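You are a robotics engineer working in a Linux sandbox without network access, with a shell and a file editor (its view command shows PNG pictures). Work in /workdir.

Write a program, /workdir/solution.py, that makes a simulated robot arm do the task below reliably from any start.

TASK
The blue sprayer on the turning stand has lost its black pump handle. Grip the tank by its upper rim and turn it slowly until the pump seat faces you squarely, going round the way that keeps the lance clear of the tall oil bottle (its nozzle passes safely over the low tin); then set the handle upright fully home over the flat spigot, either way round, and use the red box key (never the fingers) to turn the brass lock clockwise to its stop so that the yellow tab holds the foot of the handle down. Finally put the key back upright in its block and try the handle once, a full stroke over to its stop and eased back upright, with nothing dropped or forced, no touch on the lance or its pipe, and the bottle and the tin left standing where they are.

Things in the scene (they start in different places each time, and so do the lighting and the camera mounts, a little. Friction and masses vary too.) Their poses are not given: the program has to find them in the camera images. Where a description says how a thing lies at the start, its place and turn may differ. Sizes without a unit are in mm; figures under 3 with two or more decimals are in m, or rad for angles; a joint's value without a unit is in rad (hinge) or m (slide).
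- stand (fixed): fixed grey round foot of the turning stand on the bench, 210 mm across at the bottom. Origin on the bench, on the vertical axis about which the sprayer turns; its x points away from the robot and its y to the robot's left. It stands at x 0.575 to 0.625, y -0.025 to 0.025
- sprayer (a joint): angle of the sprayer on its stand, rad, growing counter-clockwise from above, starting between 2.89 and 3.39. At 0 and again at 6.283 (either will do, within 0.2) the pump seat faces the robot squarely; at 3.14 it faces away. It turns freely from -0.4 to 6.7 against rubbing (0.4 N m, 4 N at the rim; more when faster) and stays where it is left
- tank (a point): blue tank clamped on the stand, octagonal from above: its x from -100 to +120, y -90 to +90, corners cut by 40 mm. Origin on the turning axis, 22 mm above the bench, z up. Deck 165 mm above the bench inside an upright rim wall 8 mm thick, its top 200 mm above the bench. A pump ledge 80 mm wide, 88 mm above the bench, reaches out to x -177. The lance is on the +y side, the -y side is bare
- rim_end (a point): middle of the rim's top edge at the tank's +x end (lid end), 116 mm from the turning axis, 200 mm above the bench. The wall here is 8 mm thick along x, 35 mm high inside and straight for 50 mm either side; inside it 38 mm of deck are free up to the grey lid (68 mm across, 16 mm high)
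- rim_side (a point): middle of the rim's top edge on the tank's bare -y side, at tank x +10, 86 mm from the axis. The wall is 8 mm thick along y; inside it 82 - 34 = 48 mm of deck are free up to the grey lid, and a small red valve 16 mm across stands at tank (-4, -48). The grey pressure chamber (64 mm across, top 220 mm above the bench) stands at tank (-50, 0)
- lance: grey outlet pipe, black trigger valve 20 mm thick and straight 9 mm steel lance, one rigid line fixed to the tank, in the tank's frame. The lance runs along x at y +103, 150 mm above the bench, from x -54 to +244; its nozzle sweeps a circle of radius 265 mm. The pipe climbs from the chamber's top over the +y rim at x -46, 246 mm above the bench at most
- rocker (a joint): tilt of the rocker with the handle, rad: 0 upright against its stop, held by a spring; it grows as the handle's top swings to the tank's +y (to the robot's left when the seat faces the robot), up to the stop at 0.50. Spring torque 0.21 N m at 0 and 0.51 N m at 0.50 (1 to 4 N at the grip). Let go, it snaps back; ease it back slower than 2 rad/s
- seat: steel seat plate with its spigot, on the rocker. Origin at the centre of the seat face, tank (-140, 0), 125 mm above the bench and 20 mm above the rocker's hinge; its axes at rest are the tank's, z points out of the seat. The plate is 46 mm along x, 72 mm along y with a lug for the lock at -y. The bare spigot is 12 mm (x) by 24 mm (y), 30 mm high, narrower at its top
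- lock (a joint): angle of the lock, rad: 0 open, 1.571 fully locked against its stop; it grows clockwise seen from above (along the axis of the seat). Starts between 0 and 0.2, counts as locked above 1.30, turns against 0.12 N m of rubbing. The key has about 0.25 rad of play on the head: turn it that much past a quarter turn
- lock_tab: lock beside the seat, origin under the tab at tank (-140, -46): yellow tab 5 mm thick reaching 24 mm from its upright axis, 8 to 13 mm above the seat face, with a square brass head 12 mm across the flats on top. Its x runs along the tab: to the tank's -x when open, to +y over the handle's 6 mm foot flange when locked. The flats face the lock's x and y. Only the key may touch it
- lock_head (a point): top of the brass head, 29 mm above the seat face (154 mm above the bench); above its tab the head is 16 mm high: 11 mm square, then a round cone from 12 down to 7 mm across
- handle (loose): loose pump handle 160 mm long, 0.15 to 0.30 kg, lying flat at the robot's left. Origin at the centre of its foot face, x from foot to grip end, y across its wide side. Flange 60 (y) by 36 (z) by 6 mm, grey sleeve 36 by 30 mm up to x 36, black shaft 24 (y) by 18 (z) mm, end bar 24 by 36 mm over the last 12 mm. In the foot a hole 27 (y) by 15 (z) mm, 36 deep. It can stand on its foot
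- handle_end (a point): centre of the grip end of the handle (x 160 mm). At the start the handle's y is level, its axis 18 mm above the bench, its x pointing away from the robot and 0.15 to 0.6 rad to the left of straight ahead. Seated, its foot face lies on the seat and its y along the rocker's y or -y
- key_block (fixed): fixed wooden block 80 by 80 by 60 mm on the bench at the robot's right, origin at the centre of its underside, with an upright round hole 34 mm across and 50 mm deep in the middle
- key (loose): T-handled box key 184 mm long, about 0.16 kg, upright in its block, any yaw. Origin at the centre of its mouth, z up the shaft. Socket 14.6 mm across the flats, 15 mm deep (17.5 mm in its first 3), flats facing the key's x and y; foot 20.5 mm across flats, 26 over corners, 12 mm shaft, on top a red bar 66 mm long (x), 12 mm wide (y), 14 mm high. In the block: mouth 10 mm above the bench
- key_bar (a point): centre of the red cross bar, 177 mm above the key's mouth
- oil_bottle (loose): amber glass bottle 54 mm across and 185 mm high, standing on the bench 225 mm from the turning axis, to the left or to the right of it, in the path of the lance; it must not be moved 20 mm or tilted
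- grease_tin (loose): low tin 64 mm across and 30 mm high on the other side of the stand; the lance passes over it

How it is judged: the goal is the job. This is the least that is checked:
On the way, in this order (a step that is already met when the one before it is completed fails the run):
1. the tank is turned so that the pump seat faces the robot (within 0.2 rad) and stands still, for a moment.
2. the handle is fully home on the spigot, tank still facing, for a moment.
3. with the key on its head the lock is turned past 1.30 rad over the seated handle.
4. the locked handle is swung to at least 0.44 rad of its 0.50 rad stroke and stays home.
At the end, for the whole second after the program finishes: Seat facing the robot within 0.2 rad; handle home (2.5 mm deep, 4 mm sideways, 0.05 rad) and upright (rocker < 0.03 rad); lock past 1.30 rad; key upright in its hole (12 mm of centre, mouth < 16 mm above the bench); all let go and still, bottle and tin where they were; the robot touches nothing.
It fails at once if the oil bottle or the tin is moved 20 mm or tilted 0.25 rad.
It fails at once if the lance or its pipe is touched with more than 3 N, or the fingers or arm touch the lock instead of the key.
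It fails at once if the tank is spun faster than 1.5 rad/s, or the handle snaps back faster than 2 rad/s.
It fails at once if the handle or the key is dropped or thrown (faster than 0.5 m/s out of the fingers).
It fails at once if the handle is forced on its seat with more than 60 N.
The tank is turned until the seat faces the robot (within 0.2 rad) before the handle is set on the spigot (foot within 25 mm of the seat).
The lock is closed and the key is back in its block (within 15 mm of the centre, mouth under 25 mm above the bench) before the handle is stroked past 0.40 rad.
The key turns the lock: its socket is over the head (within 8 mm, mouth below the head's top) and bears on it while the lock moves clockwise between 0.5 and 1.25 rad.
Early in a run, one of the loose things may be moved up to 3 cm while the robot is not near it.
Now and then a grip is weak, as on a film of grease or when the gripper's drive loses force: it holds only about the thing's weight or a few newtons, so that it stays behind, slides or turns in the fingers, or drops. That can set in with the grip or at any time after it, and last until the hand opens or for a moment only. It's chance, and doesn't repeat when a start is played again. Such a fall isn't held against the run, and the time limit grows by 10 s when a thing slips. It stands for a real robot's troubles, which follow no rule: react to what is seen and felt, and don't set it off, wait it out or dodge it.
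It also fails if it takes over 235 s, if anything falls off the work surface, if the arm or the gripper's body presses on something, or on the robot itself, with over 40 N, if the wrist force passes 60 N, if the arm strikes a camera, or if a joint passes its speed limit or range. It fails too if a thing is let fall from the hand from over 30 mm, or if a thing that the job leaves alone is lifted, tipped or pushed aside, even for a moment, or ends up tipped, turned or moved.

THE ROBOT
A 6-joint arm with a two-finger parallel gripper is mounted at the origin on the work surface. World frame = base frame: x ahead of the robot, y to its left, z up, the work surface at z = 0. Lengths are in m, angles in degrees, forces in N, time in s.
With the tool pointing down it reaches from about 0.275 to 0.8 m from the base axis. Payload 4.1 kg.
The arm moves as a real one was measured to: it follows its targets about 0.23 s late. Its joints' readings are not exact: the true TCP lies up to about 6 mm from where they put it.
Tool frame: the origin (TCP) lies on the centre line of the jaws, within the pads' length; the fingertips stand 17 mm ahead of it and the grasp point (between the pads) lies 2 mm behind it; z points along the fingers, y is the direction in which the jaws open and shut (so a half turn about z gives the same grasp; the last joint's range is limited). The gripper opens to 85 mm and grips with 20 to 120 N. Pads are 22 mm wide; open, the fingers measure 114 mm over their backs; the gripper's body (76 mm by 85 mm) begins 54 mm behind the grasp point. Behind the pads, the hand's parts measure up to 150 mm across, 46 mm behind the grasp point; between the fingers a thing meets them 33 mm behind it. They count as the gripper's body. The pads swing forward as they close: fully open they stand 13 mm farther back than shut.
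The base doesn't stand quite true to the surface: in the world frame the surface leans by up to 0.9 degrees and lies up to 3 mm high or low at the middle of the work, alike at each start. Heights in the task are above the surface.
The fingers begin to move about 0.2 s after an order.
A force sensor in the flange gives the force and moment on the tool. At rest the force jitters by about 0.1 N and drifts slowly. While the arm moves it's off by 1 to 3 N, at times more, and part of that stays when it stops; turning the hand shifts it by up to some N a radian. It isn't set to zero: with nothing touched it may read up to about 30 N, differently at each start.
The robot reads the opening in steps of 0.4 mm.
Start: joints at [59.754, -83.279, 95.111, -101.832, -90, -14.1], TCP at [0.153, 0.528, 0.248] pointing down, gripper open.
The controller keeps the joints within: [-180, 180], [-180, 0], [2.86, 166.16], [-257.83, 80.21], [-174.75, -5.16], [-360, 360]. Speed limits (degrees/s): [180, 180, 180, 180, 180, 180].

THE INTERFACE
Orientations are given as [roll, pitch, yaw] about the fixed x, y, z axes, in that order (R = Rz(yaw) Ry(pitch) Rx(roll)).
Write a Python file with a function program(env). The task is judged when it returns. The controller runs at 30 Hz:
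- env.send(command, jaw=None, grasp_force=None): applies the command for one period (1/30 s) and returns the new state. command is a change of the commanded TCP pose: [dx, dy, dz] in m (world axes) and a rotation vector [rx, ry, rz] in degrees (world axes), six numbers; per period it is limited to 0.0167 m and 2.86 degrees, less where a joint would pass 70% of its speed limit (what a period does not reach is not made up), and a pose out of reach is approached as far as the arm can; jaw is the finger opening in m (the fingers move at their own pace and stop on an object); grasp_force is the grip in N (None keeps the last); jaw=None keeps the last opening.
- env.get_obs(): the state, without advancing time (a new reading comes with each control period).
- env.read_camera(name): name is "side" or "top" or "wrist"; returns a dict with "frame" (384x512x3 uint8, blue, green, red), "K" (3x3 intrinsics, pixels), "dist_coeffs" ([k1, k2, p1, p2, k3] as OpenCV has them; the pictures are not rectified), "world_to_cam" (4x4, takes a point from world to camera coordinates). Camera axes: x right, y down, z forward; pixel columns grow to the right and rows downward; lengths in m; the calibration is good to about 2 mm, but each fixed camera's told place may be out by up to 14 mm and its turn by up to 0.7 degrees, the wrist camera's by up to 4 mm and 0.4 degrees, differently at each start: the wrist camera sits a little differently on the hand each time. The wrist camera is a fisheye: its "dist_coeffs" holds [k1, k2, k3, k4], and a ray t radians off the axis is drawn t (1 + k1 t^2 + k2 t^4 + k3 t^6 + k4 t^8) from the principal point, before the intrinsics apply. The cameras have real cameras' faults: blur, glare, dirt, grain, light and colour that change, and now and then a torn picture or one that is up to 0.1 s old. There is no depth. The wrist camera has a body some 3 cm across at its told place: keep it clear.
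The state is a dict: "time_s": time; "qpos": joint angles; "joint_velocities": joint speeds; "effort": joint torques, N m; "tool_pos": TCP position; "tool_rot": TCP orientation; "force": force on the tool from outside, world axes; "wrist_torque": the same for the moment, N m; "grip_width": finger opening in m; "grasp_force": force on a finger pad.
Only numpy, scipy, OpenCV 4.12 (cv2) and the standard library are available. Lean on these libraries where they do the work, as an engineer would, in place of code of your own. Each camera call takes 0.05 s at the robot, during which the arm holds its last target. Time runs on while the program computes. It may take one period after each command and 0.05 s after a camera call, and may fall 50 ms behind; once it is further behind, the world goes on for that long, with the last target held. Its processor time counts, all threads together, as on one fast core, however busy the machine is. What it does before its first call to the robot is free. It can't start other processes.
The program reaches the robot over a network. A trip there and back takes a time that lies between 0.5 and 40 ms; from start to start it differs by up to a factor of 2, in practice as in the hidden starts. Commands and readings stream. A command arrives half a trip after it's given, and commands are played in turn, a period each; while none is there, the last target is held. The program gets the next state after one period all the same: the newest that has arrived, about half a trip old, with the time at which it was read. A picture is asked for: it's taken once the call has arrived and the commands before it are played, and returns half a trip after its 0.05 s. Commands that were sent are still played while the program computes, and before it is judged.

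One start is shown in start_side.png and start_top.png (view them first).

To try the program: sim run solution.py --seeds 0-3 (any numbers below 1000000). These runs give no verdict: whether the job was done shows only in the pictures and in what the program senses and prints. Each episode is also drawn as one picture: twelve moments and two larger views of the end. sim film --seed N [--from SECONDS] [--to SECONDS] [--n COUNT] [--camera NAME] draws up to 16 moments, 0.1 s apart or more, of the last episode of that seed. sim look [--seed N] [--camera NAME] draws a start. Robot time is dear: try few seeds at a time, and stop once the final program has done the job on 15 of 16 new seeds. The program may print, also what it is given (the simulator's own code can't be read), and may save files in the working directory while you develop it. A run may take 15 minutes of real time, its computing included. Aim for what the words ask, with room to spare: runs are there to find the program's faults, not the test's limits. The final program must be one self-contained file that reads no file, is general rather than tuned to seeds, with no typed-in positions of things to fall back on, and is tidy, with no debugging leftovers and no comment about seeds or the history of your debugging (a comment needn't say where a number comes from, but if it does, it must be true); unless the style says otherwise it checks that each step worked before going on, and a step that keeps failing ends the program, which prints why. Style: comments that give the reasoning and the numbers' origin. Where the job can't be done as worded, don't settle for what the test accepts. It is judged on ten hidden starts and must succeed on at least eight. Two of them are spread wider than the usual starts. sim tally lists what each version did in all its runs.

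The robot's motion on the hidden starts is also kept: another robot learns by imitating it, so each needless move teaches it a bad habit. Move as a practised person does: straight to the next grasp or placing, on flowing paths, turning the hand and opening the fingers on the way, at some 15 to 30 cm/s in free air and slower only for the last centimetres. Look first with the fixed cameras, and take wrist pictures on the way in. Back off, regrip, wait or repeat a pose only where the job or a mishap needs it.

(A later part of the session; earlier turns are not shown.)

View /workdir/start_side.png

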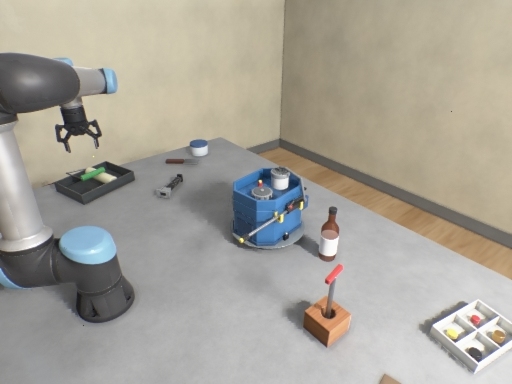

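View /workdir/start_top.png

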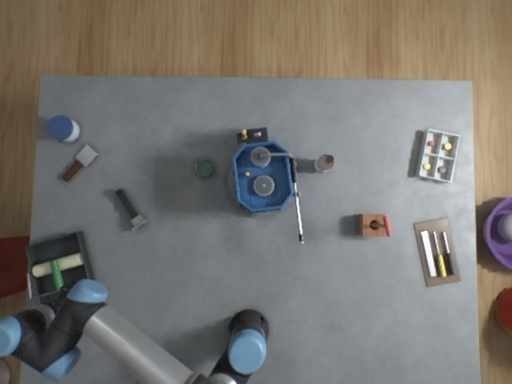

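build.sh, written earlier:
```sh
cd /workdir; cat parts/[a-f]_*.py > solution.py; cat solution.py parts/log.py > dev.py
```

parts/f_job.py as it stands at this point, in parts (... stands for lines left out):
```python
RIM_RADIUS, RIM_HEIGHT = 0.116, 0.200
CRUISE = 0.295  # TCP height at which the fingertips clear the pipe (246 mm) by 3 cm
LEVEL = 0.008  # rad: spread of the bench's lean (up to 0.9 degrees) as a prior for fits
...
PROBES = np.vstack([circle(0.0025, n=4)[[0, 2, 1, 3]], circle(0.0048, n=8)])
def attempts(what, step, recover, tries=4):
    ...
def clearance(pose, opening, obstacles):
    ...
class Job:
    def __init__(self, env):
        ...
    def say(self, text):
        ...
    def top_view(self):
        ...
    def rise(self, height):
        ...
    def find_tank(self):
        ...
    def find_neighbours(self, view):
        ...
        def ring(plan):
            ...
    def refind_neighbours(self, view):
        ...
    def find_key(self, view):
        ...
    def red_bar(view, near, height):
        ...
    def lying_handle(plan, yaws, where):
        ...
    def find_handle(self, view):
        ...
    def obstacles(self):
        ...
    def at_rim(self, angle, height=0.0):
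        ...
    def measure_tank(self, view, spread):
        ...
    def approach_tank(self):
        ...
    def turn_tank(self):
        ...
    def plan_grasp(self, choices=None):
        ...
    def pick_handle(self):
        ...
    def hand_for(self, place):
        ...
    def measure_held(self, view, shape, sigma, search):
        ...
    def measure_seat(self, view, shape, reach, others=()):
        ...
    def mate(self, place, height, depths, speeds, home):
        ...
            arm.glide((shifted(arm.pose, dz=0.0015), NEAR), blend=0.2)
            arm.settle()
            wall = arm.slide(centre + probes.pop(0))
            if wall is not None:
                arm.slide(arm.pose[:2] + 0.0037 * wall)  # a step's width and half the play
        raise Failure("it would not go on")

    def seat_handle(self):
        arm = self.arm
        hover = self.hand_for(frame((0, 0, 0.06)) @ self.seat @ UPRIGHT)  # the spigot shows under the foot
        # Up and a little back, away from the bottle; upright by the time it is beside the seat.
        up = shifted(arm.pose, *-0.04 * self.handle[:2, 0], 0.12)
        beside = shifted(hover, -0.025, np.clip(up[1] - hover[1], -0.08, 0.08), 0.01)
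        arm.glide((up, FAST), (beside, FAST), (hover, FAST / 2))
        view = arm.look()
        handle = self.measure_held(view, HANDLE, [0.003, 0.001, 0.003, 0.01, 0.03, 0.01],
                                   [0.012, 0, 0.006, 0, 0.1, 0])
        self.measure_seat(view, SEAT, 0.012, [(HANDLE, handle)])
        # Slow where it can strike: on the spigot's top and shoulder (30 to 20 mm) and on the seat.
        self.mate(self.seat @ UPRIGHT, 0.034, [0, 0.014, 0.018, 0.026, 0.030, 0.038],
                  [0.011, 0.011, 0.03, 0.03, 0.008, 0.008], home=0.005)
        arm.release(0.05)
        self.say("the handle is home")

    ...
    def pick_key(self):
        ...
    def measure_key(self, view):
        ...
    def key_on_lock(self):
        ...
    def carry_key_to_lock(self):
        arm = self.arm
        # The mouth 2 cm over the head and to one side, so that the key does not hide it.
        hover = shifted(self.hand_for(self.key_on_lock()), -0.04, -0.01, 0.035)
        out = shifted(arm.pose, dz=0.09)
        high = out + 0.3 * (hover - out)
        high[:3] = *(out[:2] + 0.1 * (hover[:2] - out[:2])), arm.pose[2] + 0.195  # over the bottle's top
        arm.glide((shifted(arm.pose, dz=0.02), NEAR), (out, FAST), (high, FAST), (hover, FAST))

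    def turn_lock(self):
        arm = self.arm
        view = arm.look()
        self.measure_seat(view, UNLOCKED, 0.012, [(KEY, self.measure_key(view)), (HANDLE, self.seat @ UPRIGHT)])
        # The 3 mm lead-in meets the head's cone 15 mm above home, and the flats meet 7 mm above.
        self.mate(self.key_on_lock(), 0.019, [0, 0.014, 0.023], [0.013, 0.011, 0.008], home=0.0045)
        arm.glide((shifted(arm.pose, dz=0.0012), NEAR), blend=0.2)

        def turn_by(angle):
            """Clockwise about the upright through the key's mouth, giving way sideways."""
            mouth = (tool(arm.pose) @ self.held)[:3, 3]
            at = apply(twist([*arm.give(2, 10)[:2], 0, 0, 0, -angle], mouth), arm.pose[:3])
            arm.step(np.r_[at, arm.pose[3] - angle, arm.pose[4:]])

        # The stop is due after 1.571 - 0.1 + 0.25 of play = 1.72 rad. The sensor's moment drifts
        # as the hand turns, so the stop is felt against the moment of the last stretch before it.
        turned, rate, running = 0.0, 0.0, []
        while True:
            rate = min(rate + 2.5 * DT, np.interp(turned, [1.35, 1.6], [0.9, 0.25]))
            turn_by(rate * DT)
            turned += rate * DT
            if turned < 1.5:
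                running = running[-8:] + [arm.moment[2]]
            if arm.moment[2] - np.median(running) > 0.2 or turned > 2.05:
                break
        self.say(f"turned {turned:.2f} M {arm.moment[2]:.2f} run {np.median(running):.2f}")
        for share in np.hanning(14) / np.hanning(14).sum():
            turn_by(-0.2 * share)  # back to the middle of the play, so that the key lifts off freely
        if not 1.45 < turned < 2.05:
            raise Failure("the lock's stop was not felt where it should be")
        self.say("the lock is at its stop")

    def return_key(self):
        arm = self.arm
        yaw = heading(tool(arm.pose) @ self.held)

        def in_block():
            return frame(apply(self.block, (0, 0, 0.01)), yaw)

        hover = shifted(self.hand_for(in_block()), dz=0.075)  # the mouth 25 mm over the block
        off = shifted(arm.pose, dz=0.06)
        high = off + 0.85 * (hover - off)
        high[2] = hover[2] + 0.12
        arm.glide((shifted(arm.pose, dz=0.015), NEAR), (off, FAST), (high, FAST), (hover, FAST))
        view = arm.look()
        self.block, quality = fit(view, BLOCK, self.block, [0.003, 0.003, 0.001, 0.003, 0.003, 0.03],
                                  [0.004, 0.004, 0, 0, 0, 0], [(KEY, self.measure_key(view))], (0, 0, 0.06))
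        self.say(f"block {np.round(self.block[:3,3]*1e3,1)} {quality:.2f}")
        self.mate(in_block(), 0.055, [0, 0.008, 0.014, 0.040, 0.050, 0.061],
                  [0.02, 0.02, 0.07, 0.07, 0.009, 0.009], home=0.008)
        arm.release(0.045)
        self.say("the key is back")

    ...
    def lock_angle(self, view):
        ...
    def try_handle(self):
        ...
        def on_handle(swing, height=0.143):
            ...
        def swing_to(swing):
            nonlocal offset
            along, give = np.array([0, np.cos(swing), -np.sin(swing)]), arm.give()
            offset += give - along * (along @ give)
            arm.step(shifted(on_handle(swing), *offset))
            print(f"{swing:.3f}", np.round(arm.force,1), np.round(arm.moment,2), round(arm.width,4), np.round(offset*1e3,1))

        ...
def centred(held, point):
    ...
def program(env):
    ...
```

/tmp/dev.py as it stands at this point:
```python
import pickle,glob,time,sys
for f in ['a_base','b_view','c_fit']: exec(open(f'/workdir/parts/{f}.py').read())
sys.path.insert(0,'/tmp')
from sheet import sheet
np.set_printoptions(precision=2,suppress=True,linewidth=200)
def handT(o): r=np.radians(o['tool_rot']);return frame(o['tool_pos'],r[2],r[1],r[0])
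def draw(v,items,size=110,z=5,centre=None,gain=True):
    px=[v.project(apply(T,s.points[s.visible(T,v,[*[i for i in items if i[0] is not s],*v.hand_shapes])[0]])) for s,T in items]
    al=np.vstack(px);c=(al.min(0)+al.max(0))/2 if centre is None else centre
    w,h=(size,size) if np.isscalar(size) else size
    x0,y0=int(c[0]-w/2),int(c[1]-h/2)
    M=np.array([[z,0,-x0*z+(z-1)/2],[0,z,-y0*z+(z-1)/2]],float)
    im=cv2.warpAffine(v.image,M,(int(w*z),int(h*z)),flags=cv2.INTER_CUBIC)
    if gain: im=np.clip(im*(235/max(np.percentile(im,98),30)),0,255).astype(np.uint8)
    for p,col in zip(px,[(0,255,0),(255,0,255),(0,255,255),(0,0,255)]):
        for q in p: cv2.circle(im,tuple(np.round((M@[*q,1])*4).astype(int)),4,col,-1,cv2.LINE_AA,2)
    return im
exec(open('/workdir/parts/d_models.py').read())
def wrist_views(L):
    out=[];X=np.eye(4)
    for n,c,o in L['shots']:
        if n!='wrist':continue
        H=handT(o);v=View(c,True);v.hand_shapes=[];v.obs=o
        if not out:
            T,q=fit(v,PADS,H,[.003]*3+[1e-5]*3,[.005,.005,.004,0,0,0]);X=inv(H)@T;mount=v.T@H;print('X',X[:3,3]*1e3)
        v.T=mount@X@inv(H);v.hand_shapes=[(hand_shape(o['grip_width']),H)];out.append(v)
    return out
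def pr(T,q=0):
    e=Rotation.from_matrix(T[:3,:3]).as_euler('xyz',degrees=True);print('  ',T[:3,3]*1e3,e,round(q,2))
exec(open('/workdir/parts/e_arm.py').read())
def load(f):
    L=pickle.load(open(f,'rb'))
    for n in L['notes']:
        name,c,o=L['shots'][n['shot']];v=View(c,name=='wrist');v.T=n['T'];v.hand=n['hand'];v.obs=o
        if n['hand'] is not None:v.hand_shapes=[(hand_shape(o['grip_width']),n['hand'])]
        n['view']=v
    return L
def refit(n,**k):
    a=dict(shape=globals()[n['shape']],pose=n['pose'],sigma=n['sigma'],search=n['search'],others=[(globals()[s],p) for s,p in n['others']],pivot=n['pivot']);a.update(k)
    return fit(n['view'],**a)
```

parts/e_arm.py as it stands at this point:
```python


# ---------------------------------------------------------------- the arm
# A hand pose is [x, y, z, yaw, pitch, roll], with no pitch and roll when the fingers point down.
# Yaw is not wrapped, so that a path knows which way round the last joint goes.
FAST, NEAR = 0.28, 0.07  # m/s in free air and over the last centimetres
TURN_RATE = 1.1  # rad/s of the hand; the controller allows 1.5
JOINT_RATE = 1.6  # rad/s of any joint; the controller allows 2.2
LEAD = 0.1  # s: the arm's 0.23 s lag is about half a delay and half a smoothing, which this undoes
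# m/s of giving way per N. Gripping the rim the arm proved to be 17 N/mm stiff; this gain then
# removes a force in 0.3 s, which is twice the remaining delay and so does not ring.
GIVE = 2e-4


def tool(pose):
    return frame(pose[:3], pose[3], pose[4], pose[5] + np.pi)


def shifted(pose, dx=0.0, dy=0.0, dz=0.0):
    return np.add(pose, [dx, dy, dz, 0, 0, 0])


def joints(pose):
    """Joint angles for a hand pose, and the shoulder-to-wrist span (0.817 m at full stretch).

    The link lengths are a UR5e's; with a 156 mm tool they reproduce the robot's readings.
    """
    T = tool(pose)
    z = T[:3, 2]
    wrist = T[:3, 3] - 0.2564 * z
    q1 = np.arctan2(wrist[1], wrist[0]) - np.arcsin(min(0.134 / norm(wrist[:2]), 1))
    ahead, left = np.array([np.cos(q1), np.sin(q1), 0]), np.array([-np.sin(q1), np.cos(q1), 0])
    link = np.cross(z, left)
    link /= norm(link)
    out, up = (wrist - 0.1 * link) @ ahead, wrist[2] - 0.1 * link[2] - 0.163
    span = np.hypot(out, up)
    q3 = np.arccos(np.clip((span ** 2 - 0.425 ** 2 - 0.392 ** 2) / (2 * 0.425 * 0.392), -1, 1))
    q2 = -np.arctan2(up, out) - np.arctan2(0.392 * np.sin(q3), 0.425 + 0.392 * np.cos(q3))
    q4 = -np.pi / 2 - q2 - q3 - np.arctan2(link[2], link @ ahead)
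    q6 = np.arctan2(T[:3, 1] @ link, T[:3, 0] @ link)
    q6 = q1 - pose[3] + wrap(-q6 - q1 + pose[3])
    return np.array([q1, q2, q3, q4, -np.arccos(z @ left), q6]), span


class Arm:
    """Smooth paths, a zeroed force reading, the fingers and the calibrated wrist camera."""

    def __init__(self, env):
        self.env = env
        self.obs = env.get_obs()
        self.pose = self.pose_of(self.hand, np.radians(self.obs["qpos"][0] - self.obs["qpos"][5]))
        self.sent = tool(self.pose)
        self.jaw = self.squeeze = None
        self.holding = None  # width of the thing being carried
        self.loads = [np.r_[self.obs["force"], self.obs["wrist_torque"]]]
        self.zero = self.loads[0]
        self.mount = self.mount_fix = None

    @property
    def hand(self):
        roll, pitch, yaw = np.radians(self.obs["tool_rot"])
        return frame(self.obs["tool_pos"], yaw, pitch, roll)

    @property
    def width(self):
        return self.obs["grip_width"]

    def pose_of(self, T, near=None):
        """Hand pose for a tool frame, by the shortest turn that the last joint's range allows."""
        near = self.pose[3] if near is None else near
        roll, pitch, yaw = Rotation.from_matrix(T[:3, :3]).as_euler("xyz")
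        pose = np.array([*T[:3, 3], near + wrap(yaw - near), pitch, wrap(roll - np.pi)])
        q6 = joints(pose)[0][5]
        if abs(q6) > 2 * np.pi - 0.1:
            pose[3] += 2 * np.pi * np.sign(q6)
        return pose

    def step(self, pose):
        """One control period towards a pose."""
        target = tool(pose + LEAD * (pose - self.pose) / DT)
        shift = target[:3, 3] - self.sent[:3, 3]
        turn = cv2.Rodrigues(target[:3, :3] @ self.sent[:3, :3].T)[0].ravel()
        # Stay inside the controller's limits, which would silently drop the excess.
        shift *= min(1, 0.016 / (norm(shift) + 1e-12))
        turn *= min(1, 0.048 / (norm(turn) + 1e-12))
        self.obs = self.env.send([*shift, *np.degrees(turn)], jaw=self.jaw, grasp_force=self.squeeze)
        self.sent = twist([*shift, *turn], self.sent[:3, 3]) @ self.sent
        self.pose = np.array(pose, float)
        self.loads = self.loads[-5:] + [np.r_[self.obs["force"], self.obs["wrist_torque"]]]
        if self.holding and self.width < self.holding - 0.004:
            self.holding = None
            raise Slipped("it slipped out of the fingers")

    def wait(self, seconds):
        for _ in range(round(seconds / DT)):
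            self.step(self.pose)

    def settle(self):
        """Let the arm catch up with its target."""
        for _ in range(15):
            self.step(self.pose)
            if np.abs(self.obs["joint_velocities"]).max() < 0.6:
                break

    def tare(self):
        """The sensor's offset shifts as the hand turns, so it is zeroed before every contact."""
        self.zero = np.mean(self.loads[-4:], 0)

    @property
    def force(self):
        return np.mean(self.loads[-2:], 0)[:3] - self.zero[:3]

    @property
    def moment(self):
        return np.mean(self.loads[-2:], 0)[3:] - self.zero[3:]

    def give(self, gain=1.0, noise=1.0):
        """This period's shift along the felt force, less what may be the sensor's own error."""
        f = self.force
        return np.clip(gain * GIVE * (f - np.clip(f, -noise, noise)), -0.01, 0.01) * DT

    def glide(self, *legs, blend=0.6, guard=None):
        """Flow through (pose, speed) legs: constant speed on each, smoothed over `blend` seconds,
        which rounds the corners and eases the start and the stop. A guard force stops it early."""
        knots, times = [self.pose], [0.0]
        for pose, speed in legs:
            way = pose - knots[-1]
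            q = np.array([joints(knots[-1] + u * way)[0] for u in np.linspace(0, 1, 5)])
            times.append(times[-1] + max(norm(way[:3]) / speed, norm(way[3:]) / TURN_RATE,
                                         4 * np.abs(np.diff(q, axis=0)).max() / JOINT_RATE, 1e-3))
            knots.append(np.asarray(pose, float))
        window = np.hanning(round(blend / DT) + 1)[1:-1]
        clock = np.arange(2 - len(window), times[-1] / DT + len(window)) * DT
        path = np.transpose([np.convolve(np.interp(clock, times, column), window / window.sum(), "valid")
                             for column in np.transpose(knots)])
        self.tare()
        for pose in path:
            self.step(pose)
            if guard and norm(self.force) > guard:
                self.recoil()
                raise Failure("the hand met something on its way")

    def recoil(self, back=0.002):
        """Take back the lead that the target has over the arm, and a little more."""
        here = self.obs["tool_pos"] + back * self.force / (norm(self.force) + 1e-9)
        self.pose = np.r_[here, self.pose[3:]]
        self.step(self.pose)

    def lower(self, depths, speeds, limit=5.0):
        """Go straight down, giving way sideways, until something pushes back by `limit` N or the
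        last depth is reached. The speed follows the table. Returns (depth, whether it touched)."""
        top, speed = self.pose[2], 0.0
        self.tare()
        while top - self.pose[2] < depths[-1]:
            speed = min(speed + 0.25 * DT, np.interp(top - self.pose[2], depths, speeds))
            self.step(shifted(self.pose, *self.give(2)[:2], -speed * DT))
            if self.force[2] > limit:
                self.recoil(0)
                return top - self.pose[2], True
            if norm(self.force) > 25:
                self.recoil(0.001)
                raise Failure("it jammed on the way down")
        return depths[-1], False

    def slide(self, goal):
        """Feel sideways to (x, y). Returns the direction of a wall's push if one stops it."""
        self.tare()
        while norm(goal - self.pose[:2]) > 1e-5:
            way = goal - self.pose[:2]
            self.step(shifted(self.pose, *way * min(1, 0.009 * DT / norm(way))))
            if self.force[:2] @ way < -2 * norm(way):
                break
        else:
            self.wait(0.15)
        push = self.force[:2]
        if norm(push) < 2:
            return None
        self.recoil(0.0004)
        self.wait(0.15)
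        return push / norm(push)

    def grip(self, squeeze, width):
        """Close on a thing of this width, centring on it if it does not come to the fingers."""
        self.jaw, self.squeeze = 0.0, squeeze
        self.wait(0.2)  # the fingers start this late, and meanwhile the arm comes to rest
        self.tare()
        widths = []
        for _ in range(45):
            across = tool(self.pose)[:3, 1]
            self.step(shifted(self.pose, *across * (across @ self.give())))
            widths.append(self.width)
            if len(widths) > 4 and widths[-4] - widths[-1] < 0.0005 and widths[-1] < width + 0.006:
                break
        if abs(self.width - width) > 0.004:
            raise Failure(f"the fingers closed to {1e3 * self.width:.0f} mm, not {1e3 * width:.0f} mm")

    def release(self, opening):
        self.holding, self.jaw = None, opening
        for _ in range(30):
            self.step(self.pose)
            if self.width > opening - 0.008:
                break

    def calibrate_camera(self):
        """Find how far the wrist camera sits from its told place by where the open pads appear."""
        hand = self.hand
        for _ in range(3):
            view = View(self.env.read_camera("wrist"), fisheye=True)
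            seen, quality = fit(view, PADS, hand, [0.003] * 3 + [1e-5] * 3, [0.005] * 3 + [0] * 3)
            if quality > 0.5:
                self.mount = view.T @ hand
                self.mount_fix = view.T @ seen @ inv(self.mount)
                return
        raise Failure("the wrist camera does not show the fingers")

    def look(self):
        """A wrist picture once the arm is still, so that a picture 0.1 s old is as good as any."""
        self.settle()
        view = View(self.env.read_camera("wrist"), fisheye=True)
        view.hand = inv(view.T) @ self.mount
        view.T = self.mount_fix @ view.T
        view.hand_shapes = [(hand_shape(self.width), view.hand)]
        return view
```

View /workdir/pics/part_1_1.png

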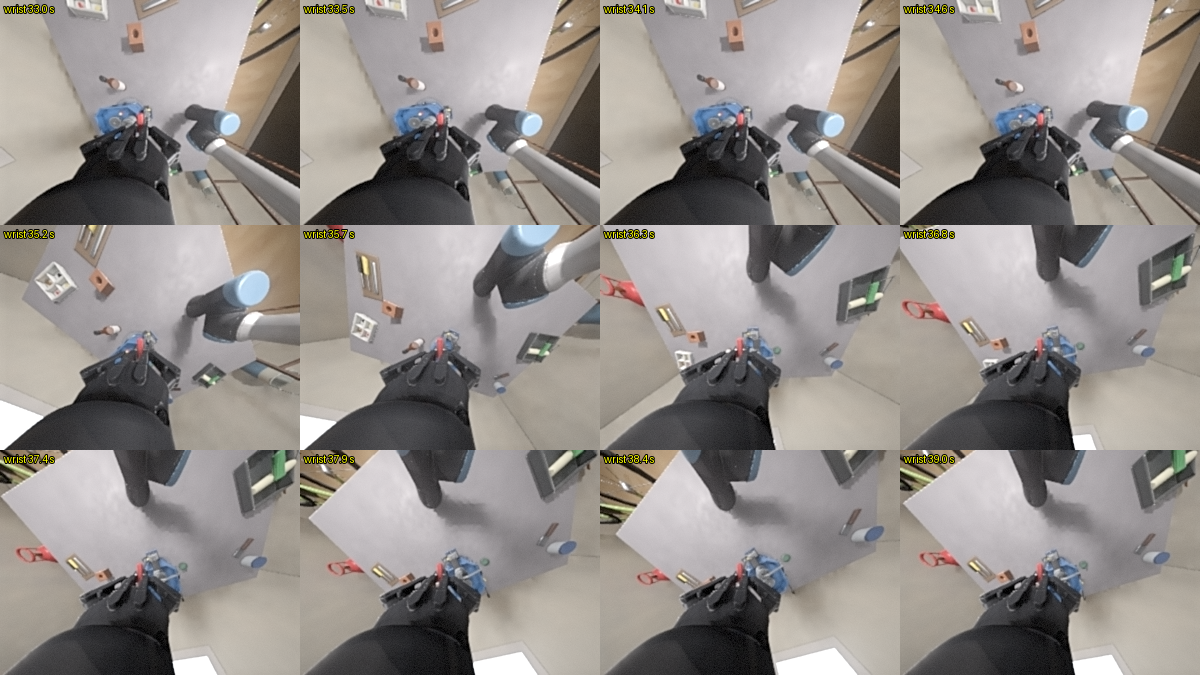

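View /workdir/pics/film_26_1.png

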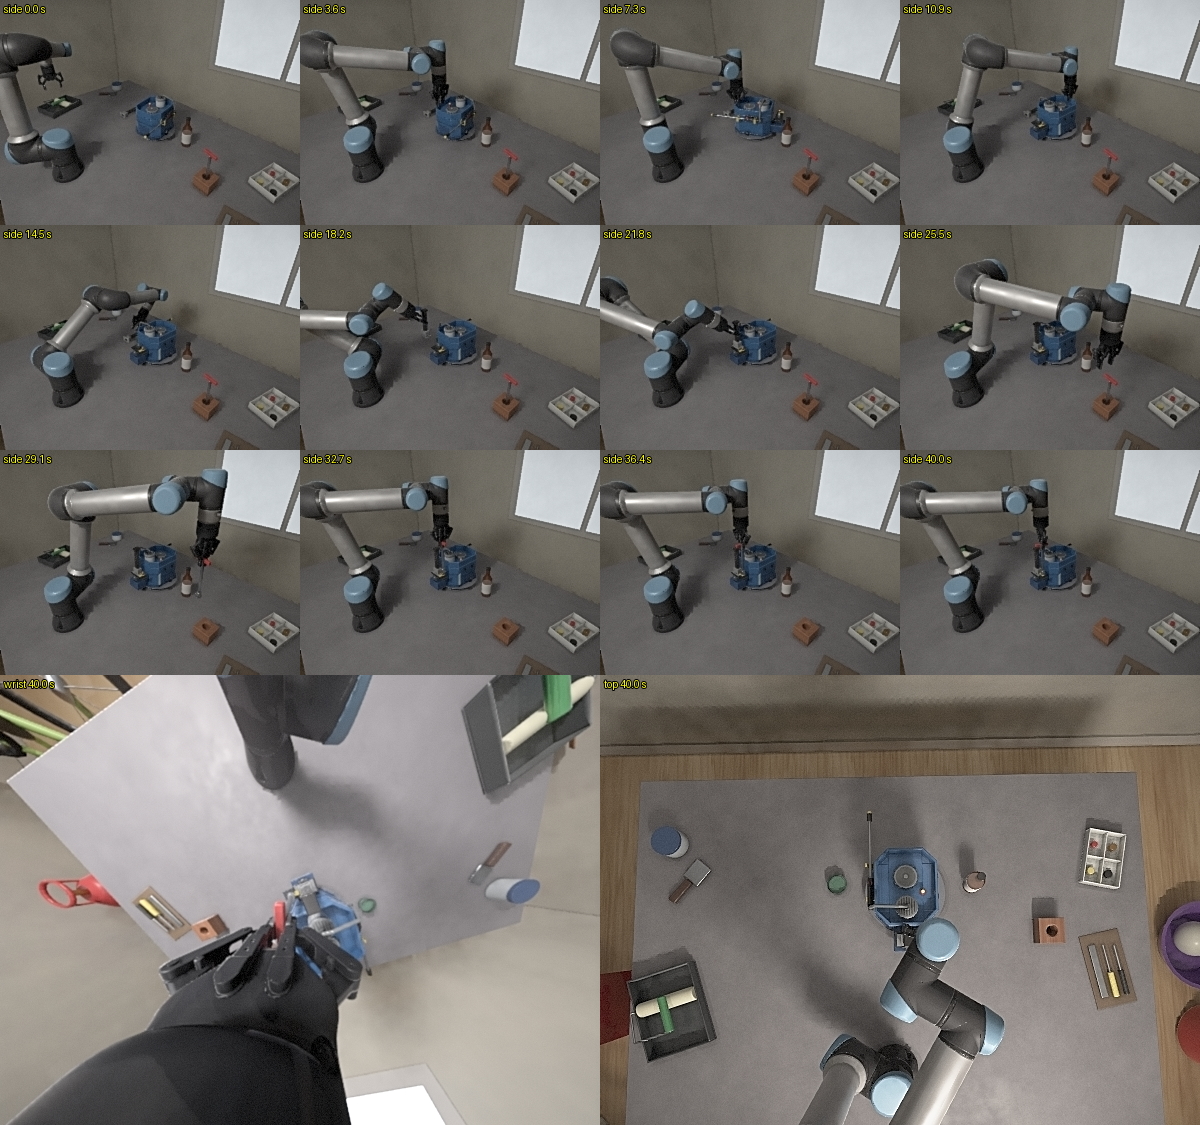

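```bash
cd /workdir; python3 - <<'E'
exec(open('/tmp/ed.py').read())
f='f_job.py'
s=open('parts/f_job.py').read()
a=s.index('    def mate(');b=s.index('    def seat_handle')
s=s[:a]+'''    def mate(self, place, height, depths, speeds, home, dodge):
        """Lower the held part from `height` above its place until it is within `home` of it.
        Whenever it stands on something, dodge(times it has stood at this depth) moves it aside."""
        arm = self.arm
        start = shifted(self.hand_for(place), dz=height)
        arm.glide((shifted(start, dz=0.006), FAST / 3), (start, NEAR / 2), blend=0.45)
        arm.tare()
        lowest, stood = np.inf, 0
        while stood < len(PROBES):
            touched = arm.lower(start[2], depths, speeds)
            left = height + arm.pose[2] - start[2]
            self.say(f"mate left {1e3*left:.1f} {touched} moved {np.round((arm.pose-start)[:2]*1e3,1)} F {np.round(arm.force,1)} M {np.round(arm.moment,2)}")
            if left < home:
                return
            lowest, stood = (left, 0) if left < lowest - 0.002 else (lowest, stood + 1)
            dodge(stood)
        raise Failure("it would not go on")

    def feel_about(self, stood):
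        """The spigot narrows in steps of 2 mm, which do not guide a foot that lands on one. So lift
        it a hair and try beside; a wall felt on the way says that the middle is the other way."""
        arm = self.arm
        if not stood:
            self.stood_at = arm.pose[:2].copy()
        arm.glide((shifted(arm.pose, dz=0.0015), NEAR), blend=0.2)
        arm.settle()
        wall = arm.slide(self.stood_at + PROBES[stood])
        if wall is not None:
            arm.slide(arm.pose[:2] + 0.0037 * wall)  # a step's width and half the play

    def follow_cone(self, stood):
        """The head's cone, or the corner the socket stands on, pushes the key towards the middle.
        That is under a newton, but on the 0.43 m from the sensor's reference point it shows well as
        a moment. The key's mouth yields 1 mm per N; a further millimetre brings it within the play."""
        arm = self.arm
        arm.wait(0.1)
        push = np.array([-arm.moment[1], arm.moment[0]]) / 0.43
        way = np.clip(push + np.clip(push / 0.15, -1, 1), -3, 3) / 1e3
        turn = 0.0 if stood == 0 else 0.07 * (1, -2, 1)[(stood - 1) % 3]  # the lock's own angle is unknown
        self.say(f"push {np.round(push,2)}")
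        arm.glide((arm.pose + (*way, 0.001, turn, 0, 0), NEAR / 3), blend=0.2)

'''+s[b:]
s=s.replace("home=0.005)","0.005, self.feel_about)").replace("home=0.0045)","0.004, self.follow_cone)").replace("home=0.008)","0.008, self.feel_about)")
s=s.replace('[0, 0.014, 0.023], [0.013, 0.011, 0.008]','[0, 0.014, 0.025], [0.013, 0.011, 0.009]')
s=s.replace("if arm.moment[2] - np.median(running) > 0.2 or turned > 2.05:","if arm.moment[2] - np.median(running) > 0.25 or turned > 2.4:").replace("if not 1.45 < turned < 2.05:","if 0:")
s=s.replace("            turned += rate * DT\n","            turned += rate * DT\n            if len(LOG['steps'])%4==0:print(round(turned,2),np.round(arm.moment,2),arm.width)\n")
s=s.replace('''            print(f"{swing:.3f}"''','''            if len(LOG['steps'])%3==0:print(f"{swing:.3f}"''').replace('-0.04, -0.01, 0.035)','-0.05, -0.01, 0.035)')
open('parts/f_job.py','w').write(s)
s=open('parts/e_arm.py').read()
a=s.index('    def lower(');b=s.index('    def grip(')
s=s[:a]+'''    def lower(self, top, depths, speeds):
        """Go straight down, giving way sideways, at a speed that follows a table of depths below
        `top`. Returns whether something pushed back (5 N) before the last depth was reached."""
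        speed = 0.0
        while top - self.pose[2] < depths[-1]:
            speed = min(speed + 0.25 * DT, np.interp(top - self.pose[2], depths, speeds))
            self.step(shifted(self.pose, *self.give(2)[:2], -speed * DT))
            if self.force[2] > 5:
                self.recoil(0)
                return True
            if norm(self.force) > 25:
                self.recoil(0.001)
                raise Failure("it jammed on the way down")
        return False

    def slide(self, goal):
        """Feel sideways to (x, y). Returns the direction of a wall's push if one stops it."""
        way = goal - self.pose[:2]
        ahead, periods = way / (norm(way) + 1e-9), int(norm(way) / 0.009 / DT) + 1
        for period in range(periods + 4):  # the last four let the arm arrive
            self.step(shifted(self.pose, *way / periods * (period < periods)))
            push = self.force[:2]
            if push @ ahead < -2:
                self.recoil(0.0004)
                return push / norm(push)
        return None

'''+s[b:]
s=s.replace('''        self.tare()
        for pose in path:''','''        if guard:
            self.tare()
        for pose in path:''')
open('parts/e_arm.py','w').write(s)
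E
sh build.sh;  sim run dev.py --seeds 0-1 > /tmp/out.txt; cat /tmp/out.txt
```

```text
seed 0: ran (57.83 s, 0.29 s of it while the program computed)
  peaks (forces smoothed over 0.04 s; joint_speed as a share of its limit): {'wrist_N': 19.37, 'joint_speed': 0.46}
  printed:
      3.0 s  tank at [ 0.5626 -0.0174  0.2033] angle 2.908
     10.9 s  tank at [ 0.5627 -0.0188  0.2025] angle 6.261 [-0.14488617 -0.47322704 -3.39995121]
     10.9 s  the seat faces the robot
     10.9 s  grasp 0.057 (np.float64(0.7853981633974483), 0.09, 0.046)
     14.1 s  handle [0.331  0.3411 0.0219] 0.85
     14.1 s  grasp 0.057 (np.float64(0.7853981633974483), 0.09, 0.046)
     19.4 s  held [58.3 -0.5 66.3] was [58.  -0.  69.3] 0.96
     19.4 s  seat [424.1 -14.3 127.6] -0.017 0.93
     22.9 s  mate left 1.8 True moved [0.1 0. ] F [-0.8  1.7  8.5] M [ 0.04 -1.17  0.14]
     23.3 s  the handle is home
     26.0 s  block [ 550.  -424.     3.6] 0.85 key [ 549.9 -424.3   13.1] [ 547.1 -423.   190.1] 0.86
     30.8 s  held [ -2.   -0.4 162.2] was [ -2.2   0.  172. ] 0.81
     30.8 s  seat [424.3 -11.9 125.5] -0.015 0.87
     33.0 s  mate left 9.3 True moved [ 0.1 -0. ] F [-0.6  0.   8.5] M [ 0.05  0.14 -0.01]
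     33.1 s  push [-0.41  0.02]
     34.2 s  mate left 2.3 True moved [-1.3  0. ] F [-0.5  0.   8.5] M [ 0.02  0.22 -0.01]
    0.01 [-0.02  0.02 -0.  ] 0.01106
    0.06 [ 0.    0.03 -0.  ] 0.01106
    0.15 [0.01 0.03 0.  ] 0.01106
    0.27 [-0.01  0.08  0.  ] 0.01106
    0.39 [-0.04  0.09  0.01] 0.01106
    0.51 [-0.06  0.04  0.06] 0.01106
    0.63 [-0.03  0.03  0.15] 0.01106
    0.75 [-0.04 -0.    0.16] 0.01106
    0.87 [-0.03  0.    0.17] 0.01106
    0.99 [-0.04  0.01  0.17] 0.01106
    1.11 [-0.05  0.02  0.17] 0.01106
    1.23 [-0.06  0.04  0.17] 0.01106
    1.35 [-0.07  0.07  0.18] 0.01106
    1.46 [-0.06  0.11  0.19] 0.01106
    1.53 [-0.05  0.15  0.19] 0.01106
    1.58 [-0.04  0.18  0.2 ] 0.01106
    1.62 [-0.03  0.19  0.19] 0.01106
    1.65 [-0.01  0.22  0.2 ] 0.01106
    1.68 [-0.03  0.21  0.2 ] 0.01106
    1.72 [-0.02  0.21  0.2 ] 0.01106
    1.75 [-0.03  0.24  0.2 ] 0.01106
    1.78 [-0.05  0.25  0.21] 0.01106
    1.82 [-0.05  0.26  0.21] 0.01106
    1.85 [-0.04  0.29  0.2 ] 0.01106
    1.88 [-0.07  0.3   0.21] 0.01106
    1.92 [-0.08  0.33  0.21] 0.01106
    1.95 [-0.05  0.37  0.23] 0.01106
    1.98 [-0.03  0.39  0.25] 0.01106
    2.02 [-0.06  0.39  0.26] 0.01106
    2.05 [-0.05  0.42  0.26] 0.01106
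    2.08 [-0.08  0.45  0.26] 0.01106
    2.12 [-0.08  0.49  0.28] 0.01106
    2.15 [-0.08  0.51  0.25] 0.01106
    2.18 [-0.12  0.56  0.26] 0.01106
    2.22 [-0.09  0.59  0.18] 0.01106
    2.25 [-0.12  0.65  0.19] 0.01106
    2.28 [-0.13  0.69  0.18] 0.01106
    2.32 [-0.1   0.71  0.15] 0.01106
    2.35 [-0.12  0.77  0.14] 0.01106
    2.38 [-0.09  0.78  0.09] 0.01106
     39.7 s  turned 2.41 M 0.09 run 0.19
     40.2 s  the lock is at its stop
     43.0 s  held [-2.100e+00  1.000e-01  1.614e+02] was [ -2.2   0.  172. ] 0.66
     43.0 s  block [ 548.5 -423.8    3.8] 0.96
     45.6 s  mate left 0.9 True moved [ 0. -0.] F [-0.   0.4  7.3] M [0.27 0.12 0.01]
     46.0 s  the key is back
     48.6 s  seat [424.7 -14.9 125.3] -0.036 0.87
     48.6 s  lock angle 1.34
    0.008 [ 0.  -0.1  0.4] [-0.1   0.03  0.01] 0.0237 [ 0. -0.  0.]
    0.028 [-0.7 -1.1  2.5] [-0.2   0.14  0.03] 0.0237 [ 0. -0.  0.]
    0.060 [-1.1 -1.2  6.4] [-0.26  0.42  0.03] 0.0237 [-0.   0.   0.1]
    0.103 [-1.2 -0.6  7.3] [-0.23  0.32 -0.01] 0.0237 [-0.   0.   0.2]
    0.148 [-0.8 -1.   7.9] [-0.31  0.16 -0.04] 0.0237 [-0.   0.   0.3]
    0.193 [-1.4 -0.6  8.6] [-0.32  0.02 -0.04] 0.0237 [-0.   0.1  0.4]
    0.238 [-0. -0.  9.] [-0.15 -0.03 -0.05] 0.0237 [-0.   0.1  0.6]
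    0.283 [-0.7 -0.   9.6] [-0.04 -0.05 -0.06] 0.0237 [-0.   0.1  0.7]
    0.328 [ 0.4  0.7 10.9] [ 0.03 -0.06 -0.08] 0.0237 [-0.   0.2  0.9]
    0.373 [ 0.2  1.1 12.4] [ 0.1  -0.06 -0.09] 0.0237 [-0.   0.3  1.1]
    0.410 [-0.1  1.4 11.7] [ 0.18 -0.04 -0.12] 0.0237 [-0.   0.3  1.3]
    0.436 [-0.1  2.8 11.8] [ 0.23  0.   -0.15] 0.0237 [-0.   0.4  1.5]
    0.455 [-0.1  2.4 10.6] [ 0.17  0.03 -0.17] 0.0237 [-0.   0.5  1.6]
    0.468 [-0.6  0.3  7.1] [ 0.21 -0.1  -0.12] 0.0237 [-0.   0.6  1.8]
    0.478 [ 0.1 -0.9  5.2] [ 0.21 -0.23 -0.07] 0.0237 [-0.   0.6  1.9]
    0.488 [-0.2 -1.3  3.8] [ 0.21 -0.26 -0.07] 0.0237 [-0.   0.6  1.9]
    0.498 [ 0.  -1.7  3.7] [ 0.2  -0.27 -0.07] 0.0237 [-0.   0.7  2. ]
    0.508 [ 0.3 -1.8  2.9] [ 0.2  -0.3  -0.05] 0.0237 [-0.   0.7  2. ]
    0.518 [ 0.3 -2.   2.5] [ 0.19 -0.33 -0.06] 0.0237 [-0.   0.7  2. ]
    0.528 [ 0.3 -2.6  2.6] [ 0.17 -0.35 -0.04] 0.0237 [-0.   0.7  2. ]
    0.538 [ 0.  -2.6  2.6] [ 0.15 -0.34 -0.05] 0.0237 [-0.   0.7  2. ]
    0.548 [ 0.5 -3.   3.5] [ 0.08 -0.34 -0.05] 0.0237 [-0.   0.7  2.1]
    0.558 [-0.2 -3.3  7.4] [-0.19 -0.16 -0.18] 0.0237 [-0.   0.7  2.1]
    0.568 [-1.  -3.3 10.9] [-0.34  0.07 -0.39] 0.0237 [-0.   0.8  2.2]
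    0.578 [-1.4 -3.5 14.4] [-0.49  0.19 -0.54] 0.0237 [-0.   0.9  2.3]
    0.582 [-1.2 -4.5 19.3] [-0.6   0.01 -0.57] 0.0237 [-0.   1.   2.4]
    0.577 [-0.8 -4.7 18.4] [-0.51 -0.08 -0.53] 0.0237 [-0.   1.1  2.7]
    0.564 [-0.3 -4.8 14.3] [-0.13 -0.35 -0.44] 0.0237 [-0.   1.2  2.9]
    0.543 [-0.1 -2.6  9.2] [ 0.76 -0.54 -0.38] 0.0237 [-0.   1.3  3. ]
    0.514 [2.6 0.8 0.4] [ 2.   -1.11  0.26] 0.0237 [-0.   1.4  3.1]
    0.478 [ 3.6  2.2 -0.6] [ 2.1  -1.24  0.43] 0.0237 [0.  1.4 3.1]
    0.436 [ 3.   2.2 -1. ] [ 2.1  -1.29  0.44] 0.0237 [0.1 1.4 3.1]
    0.390 [ 2.   1.7 -0.8] [ 1.99 -0.91  0.2 ] 0.0237 [0.1 1.4 3.1]
    0.341 [ 1.7  2.2 -1.5] [ 1.99 -0.8   0.12] 0.0237 [0.1 1.4 3.1]
    0.291 [ 2.   1.4 -1.9] [ 1.98 -0.89  0.14] 0.0237 [0.1 1.4 3.1]
    0.240 [ 1.6  1.1 -3.7] [ 1.94 -0.97  0.16] 0.0237 [0.1 1.4 3.1]
    0.191 [ 2.7  1.7 -4.5] [ 1.9  -0.97  0.13] 0.0237 [0.2 1.4 3. ]
    0.145 [ 2.2  2.2 -6.3] [ 1.77 -0.84  0.08] 0.0237 [0.2 1.4 2.9]
    0.104 [ 1.2  1.9 -8.6] [ 1.7  -0.79  0.08] 0.0237 [0.2 1.3 2.8]
    0.068 [ 0.2  1.1 -8.7] [ 1.42 -0.33 -0.02] 0.0237 [0.2 1.3 2.7]
    0.039 [-0.6  2.4 -9.2] [ 1.37 -0.23 -0.02] 0.0237 [0.2 1.3 2.5]
    0.018 [ -0.3   2.3 -10.1] [ 1.27 -0.09 -0.03] 0.0237 [0.2 1.3 2.4]
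    0.004 [-0.6  1.2 -6. ] [ 0.5   0.02 -0.03] 0.0237 [0.2 1.3 2.2]
    0.000 [-0.7  1.6 -3. ] [ 0.54  0.04 -0.01] 0.0237 [0.2 1.3 2.1]
     56.4 s  seat [424.  -12.9 126.8] -0.044 0.90
    LOG data/run_217696267.pkl
seed 1: ran (57.83 s, 0.23 s of it while the program computed)
  peaks (forces smoothed over 0.04 s; joint_speed as a share of its limit): {'wrist_N': 27.33, 'joint_speed': 0.47}
  printed:
      3.1 s  tank at [ 0.5508 -0.0465  0.2015] angle 3.365
     11.0 s  tank at [ 0.5442 -0.0424  0.1987] angle 0.020 [-2.03090469 -1.63687555 -3.13570283]
     11.0 s  the seat faces the robot
     11.0 s  grasp 0.007 (np.float64(0.7853981633974483), 0.1, 0.036)
     13.9 s  handle [0.508  0.2318 0.023 ] 0.91
     13.9 s  grasp 0.004 (np.float64(0.7853981633974483), 0.09, 0.036)
     18.9 s  held [58.  -0.1 68.2] was [58.  -0.  69.3] 0.87
     18.9 s  seat [409.7 -49.1 127.7] 0.005 0.87
     22.3 s  mate left 1.6 True moved [ 0.1 -0. ] F [-0.9  1.2  7.6] M [ 0.07 -1.08  0.12]
     22.7 s  the handle is home
     25.7 s  block [ 4.278e+02 -5.062e+02 -4.000e-01] 0.84 key [ 427.6 -506.     8.6] [ 428.2 -504.7  185.6] 0.95
     30.4 s  held [  1.3  -0.3 170.6] was [  1.4   0.  172. ] 0.71
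     30.4 s  seat [409.7 -48.7 127.5] 0.011 0.90
     33.8 s  mate left -3.7 True moved [ 0.1 -0. ] F [-0.3  0.2  9.6] M [0.12 0.33 0.01]
    0.03 [-0.    0.01 -0.  ] 0.01106
    0.1 [ 0.05  0.01 -0.  ] 0.01106
    0.21 [ 0.17  0.01 -0.  ] 0.01106
    0.33 [ 0.34 -0.04  0.01] 0.01106
    0.45 [ 0.38 -0.11  0.11] 0.01106
    0.57 [ 0.33 -0.21  0.14] 0.01106
    0.69 [ 0.28 -0.24  0.15] 0.01106
    0.81 [ 0.22 -0.26  0.15] 0.01106
    0.93 [ 0.19 -0.3   0.16] 0.01106
    1.05 [ 0.13 -0.33  0.17] 0.01106
    1.17 [ 0.07 -0.36  0.18] 0.01106
    1.29 [ 0.01 -0.37  0.18] 0.01106
    1.41 [-0.05 -0.38  0.18] 0.01106
    1.5 [-0.11 -0.37  0.19] 0.01106
    1.56 [-0.14 -0.35  0.19] 0.01106
    1.6 [-0.18 -0.34  0.2 ] 0.01106
    1.63 [-0.2  -0.31  0.2 ] 0.01106
    1.67 [-0.22 -0.27  0.2 ] 0.01106
    1.7 [-0.24 -0.24  0.2 ] 0.01106
    1.73 [-0.25 -0.19  0.2 ] 0.01106
    1.77 [-0.27 -0.14  0.21] 0.01106
    1.8 [-0.29 -0.09  0.22] 0.01106
    1.83 [-0.3  -0.05  0.21] 0.01106
    1.87 [-0.32 -0.01  0.22] 0.01106
    1.9 [-0.33  0.05  0.21] 0.01106
    1.93 [-0.35  0.09  0.24] 0.01106
    1.97 [-0.37  0.14  0.25] 0.01106
    2.0 [-0.39  0.2   0.25] 0.01106
    2.03 [-0.39  0.26  0.26] 0.01106
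    2.07 [-0.42  0.32  0.27] 0.01106
    2.1 [-0.44  0.39  0.26] 0.01106
    2.13 [-0.44  0.43  0.23] 0.01106
    2.17 [-0.46  0.49  0.23] 0.01106
    2.2 [-0.47  0.57  0.22] 0.01106
    2.23 [-0.47  0.63  0.17] 0.01106
    2.27 [-0.47  0.69  0.16] 0.01106
    2.3 [-0.49  0.75  0.19] 0.01106
    2.33 [-0.51  0.82  0.14] 0.01106
    2.37 [-0.49  0.87  0.11] 0.01106
    2.4 [-0.5   0.91  0.1 ] 0.01106
     39.4 s  turned 2.41 M 0.09 run 0.19
     39.8 s  the lock is at its stop
     42.6 s  held [1.30e+00 1.00e-01 1.69e+02] was [  1.4   0.  172. ] 0.89
     42.6 s  block [ 4.272e+02 -5.081e+02 -5.000e-01] 0.96
     45.5 s  mate left -0.9 True moved [ 0. -0.] F [0.1 0.7 7.6] M [ 0.29  0.06 -0.01]
     45.9 s  the key is back
     48.6 s  seat [416.  -54.6 110.5] -0.014 0.78
     48.6 s  lock angle 1.33
    0.004 [ 0.3  3.4 -1.4] [ 1.13 -0.16 -0.01] 0.0233 [ 0.   0.1 -0. ]
    0.020 [ 0.2  1.  -0.8] [ 0.51 -0.02 -0.01] 0.0237 [ 0.   0.1 -0. ]
    0.048 [ 0.9 -0.3  1.1] [ 0.15 -0.1  -0.  ] 0.0237 [ 0.   0.1 -0. ]
    0.088 [ 0.2 -1.7  0.4] [-0.27 -0.04  0.01] 0.0237 [ 0.   0.1 -0. ]
    0.133 [ 0.4 -1.4  0.3] [-0.26 -0.01  0.01] 0.0237 [ 0.   0.1 -0. ]
    0.178 [ 0.9 -1.   0.7] [-0.24  0.01  0.  ] 0.0237 [ 0.   0.1 -0. ]
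    0.223 [-0.5 -2.4  0.3] [-0.7   0.07 -0.  ] 0.0237 [ 0.   0.1 -0. ]
    0.268 [-1.1 -2.3 -0.4] [-0.72  0.08 -0.03] 0.0237 [ 0.   0.1 -0. ]
    0.313 [-0.2 -1.5  1.6] [-0.8   0.13 -0.03] 0.0233 [ 0.   0.1 -0. ]
    0.358 [-0.2 -1.2  4.5] [-1.03  0.2  -0.05] 0.0233 [ 0.   0.1 -0. ]
    0.399 [-0.1 -1.3  5.2] [-1.16  0.15 -0.04] 0.0233 [0.  0.1 0.1]
    0.428 [ 0.3 -1.7  5.2] [-1.22  0.08 -0.02] 0.0233 [0.  0.2 0.1]
    0.449 [-0.4 -1.   4.8] [-1.25  0.09 -0.04] 0.0233 [0.  0.2 0.2]
    0.464 [ 0.1 -0.8  4.4] [-1.27  0.13 -0.07] 0.0233 [0.  0.2 0.2]
    0.475 [ 0.1 -1.5  4.3] [-1.26  0.15 -0.08] 0.0233 [0.  0.2 0.3]
    0.485 [-0.4 -1.4  3.8] [-1.26  0.15 -0.1 ] 0.0233 [0.  0.3 0.3]
    0.495 [-0.7 -1.7  3.9] [-1.34  0.17 -0.1 ] 0.0233 [0.  0.3 0.4]
    0.505 [-0.2 -1.5  3.9] [-1.37  0.16 -0.1 ] 0.0233 [0.  0.3 0.4]
    0.515 [-0.4 -1.4  4.1] [-1.43  0.16 -0.09] 0.0233 [0.  0.3 0.5]
    0.525 [ 0.  -1.3  4.1] [-1.47  0.17 -0.11] 0.0233 [0.  0.4 0.5]
    0.535 [-0.2 -1.1  7.2] [-1.8  0.2 -0.1] 0.0233 [0.  0.4 0.6]
    0.545 [-0.3 -1.9 11.2] [-2.3   0.4  -0.22] 0.0233 [0.  0.5 0.7]
    0.555 [-1.2 -2.9 14.7] [-2.55  0.65 -0.45] 0.0233 [0.  0.5 0.8]
    0.565 [-2.  -2.8 18.2] [-2.72  0.81 -0.6 ] 0.0233 [-0.   0.7  1. ]
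    0.570 [ 0.9 -4.1 21.6] [-2.89 -0.01 -0.23] 0.0233 [-0.   0.9  1.4]
    0.560 [ 1.7 -4.4 18.7] [-2.54 -0.27 -0.13] 0.0233 [-0.   1.1  1.7]
    0.541 [ 1.8 -3.5 12.8] [-1.79 -0.54 -0.07] 0.0233 [-0.   1.2  1.9]
    0.515 [2.1 1.9 6.5] [-0.34 -0.35  0.27] 0.0233 [0.  1.3 2. ]
    0.482 [2.3 4.1 1.8] [ 0.68 -0.62  0.27] 0.0233 [0.  1.3 2.1]
    0.443 [2.8 5.1 0.3] [ 1.12 -0.76  0.31] 0.0233 [0.1 1.4 2.1]
    0.399 [ 2.6  4.7 -1.9] [ 1.5  -0.68  0.22] 0.0233 [0.1 1.4 2.2]
    0.352 [ 2.1  4.4 -2.7] [ 1.87 -0.53  0.12] 0.0233 [0.1 1.4 2.2]
    0.302 [ 1.1  5.1 -4.9] [ 2.19 -0.51  0.09] 0.0233 [0.1 1.4 2.2]
    0.253 [ 1.8  3.4 -7.2] [ 2.38 -0.61  0.08] 0.0233 [0.2 1.4 2.1]
    0.204 [ 1.3  5.  -8.4] [ 2.31 -0.69  0.07] 0.0233 [0.2 1.3 2. ]
    0.158 [  2.4   3.2 -10.6] [ 2.11 -0.74  0.06] 0.0233 [0.2 1.3 1.8]
    0.115 [  2.6   3.9 -12.5] [ 2.52 -0.76  0.04] 0.0233 [0.2 1.3 1.6]
    0.078 [  1.6   4.3 -15.1] [ 2.51 -0.78  0.05] 0.0233 [0.2 1.3 1.4]
    0.047 [  1.6   3.8 -16.6] [ 2.27 -0.79  0.03] 0.0233 [0.2 1.2 1.1]
    0.023 [  1.2   3.6 -15.2] [ 1.9  -0.63  0.03] 0.0233 [0.3 1.2 0.8]
    0.008 [  1.    4.5 -11.2] [ 1.84 -0.43 -0.01] 0.0233 [0.3 1.2 0.5]
    0.000 [ 0.1  3.2 -6.8] [ 1.26 -0.11 -0.01] 0.0233 [0.3 1.2 0.4]
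     56.4 s  seat [417.6 -58.3 105. ] -0.009 0.79
    LOG data/run_217691065.pkl
seed 0 drawn, picture: /workdir/pics/film_28_0.png
seed 1 drawn, picture: /workdir/pics/film_28_1.png
2 run
```

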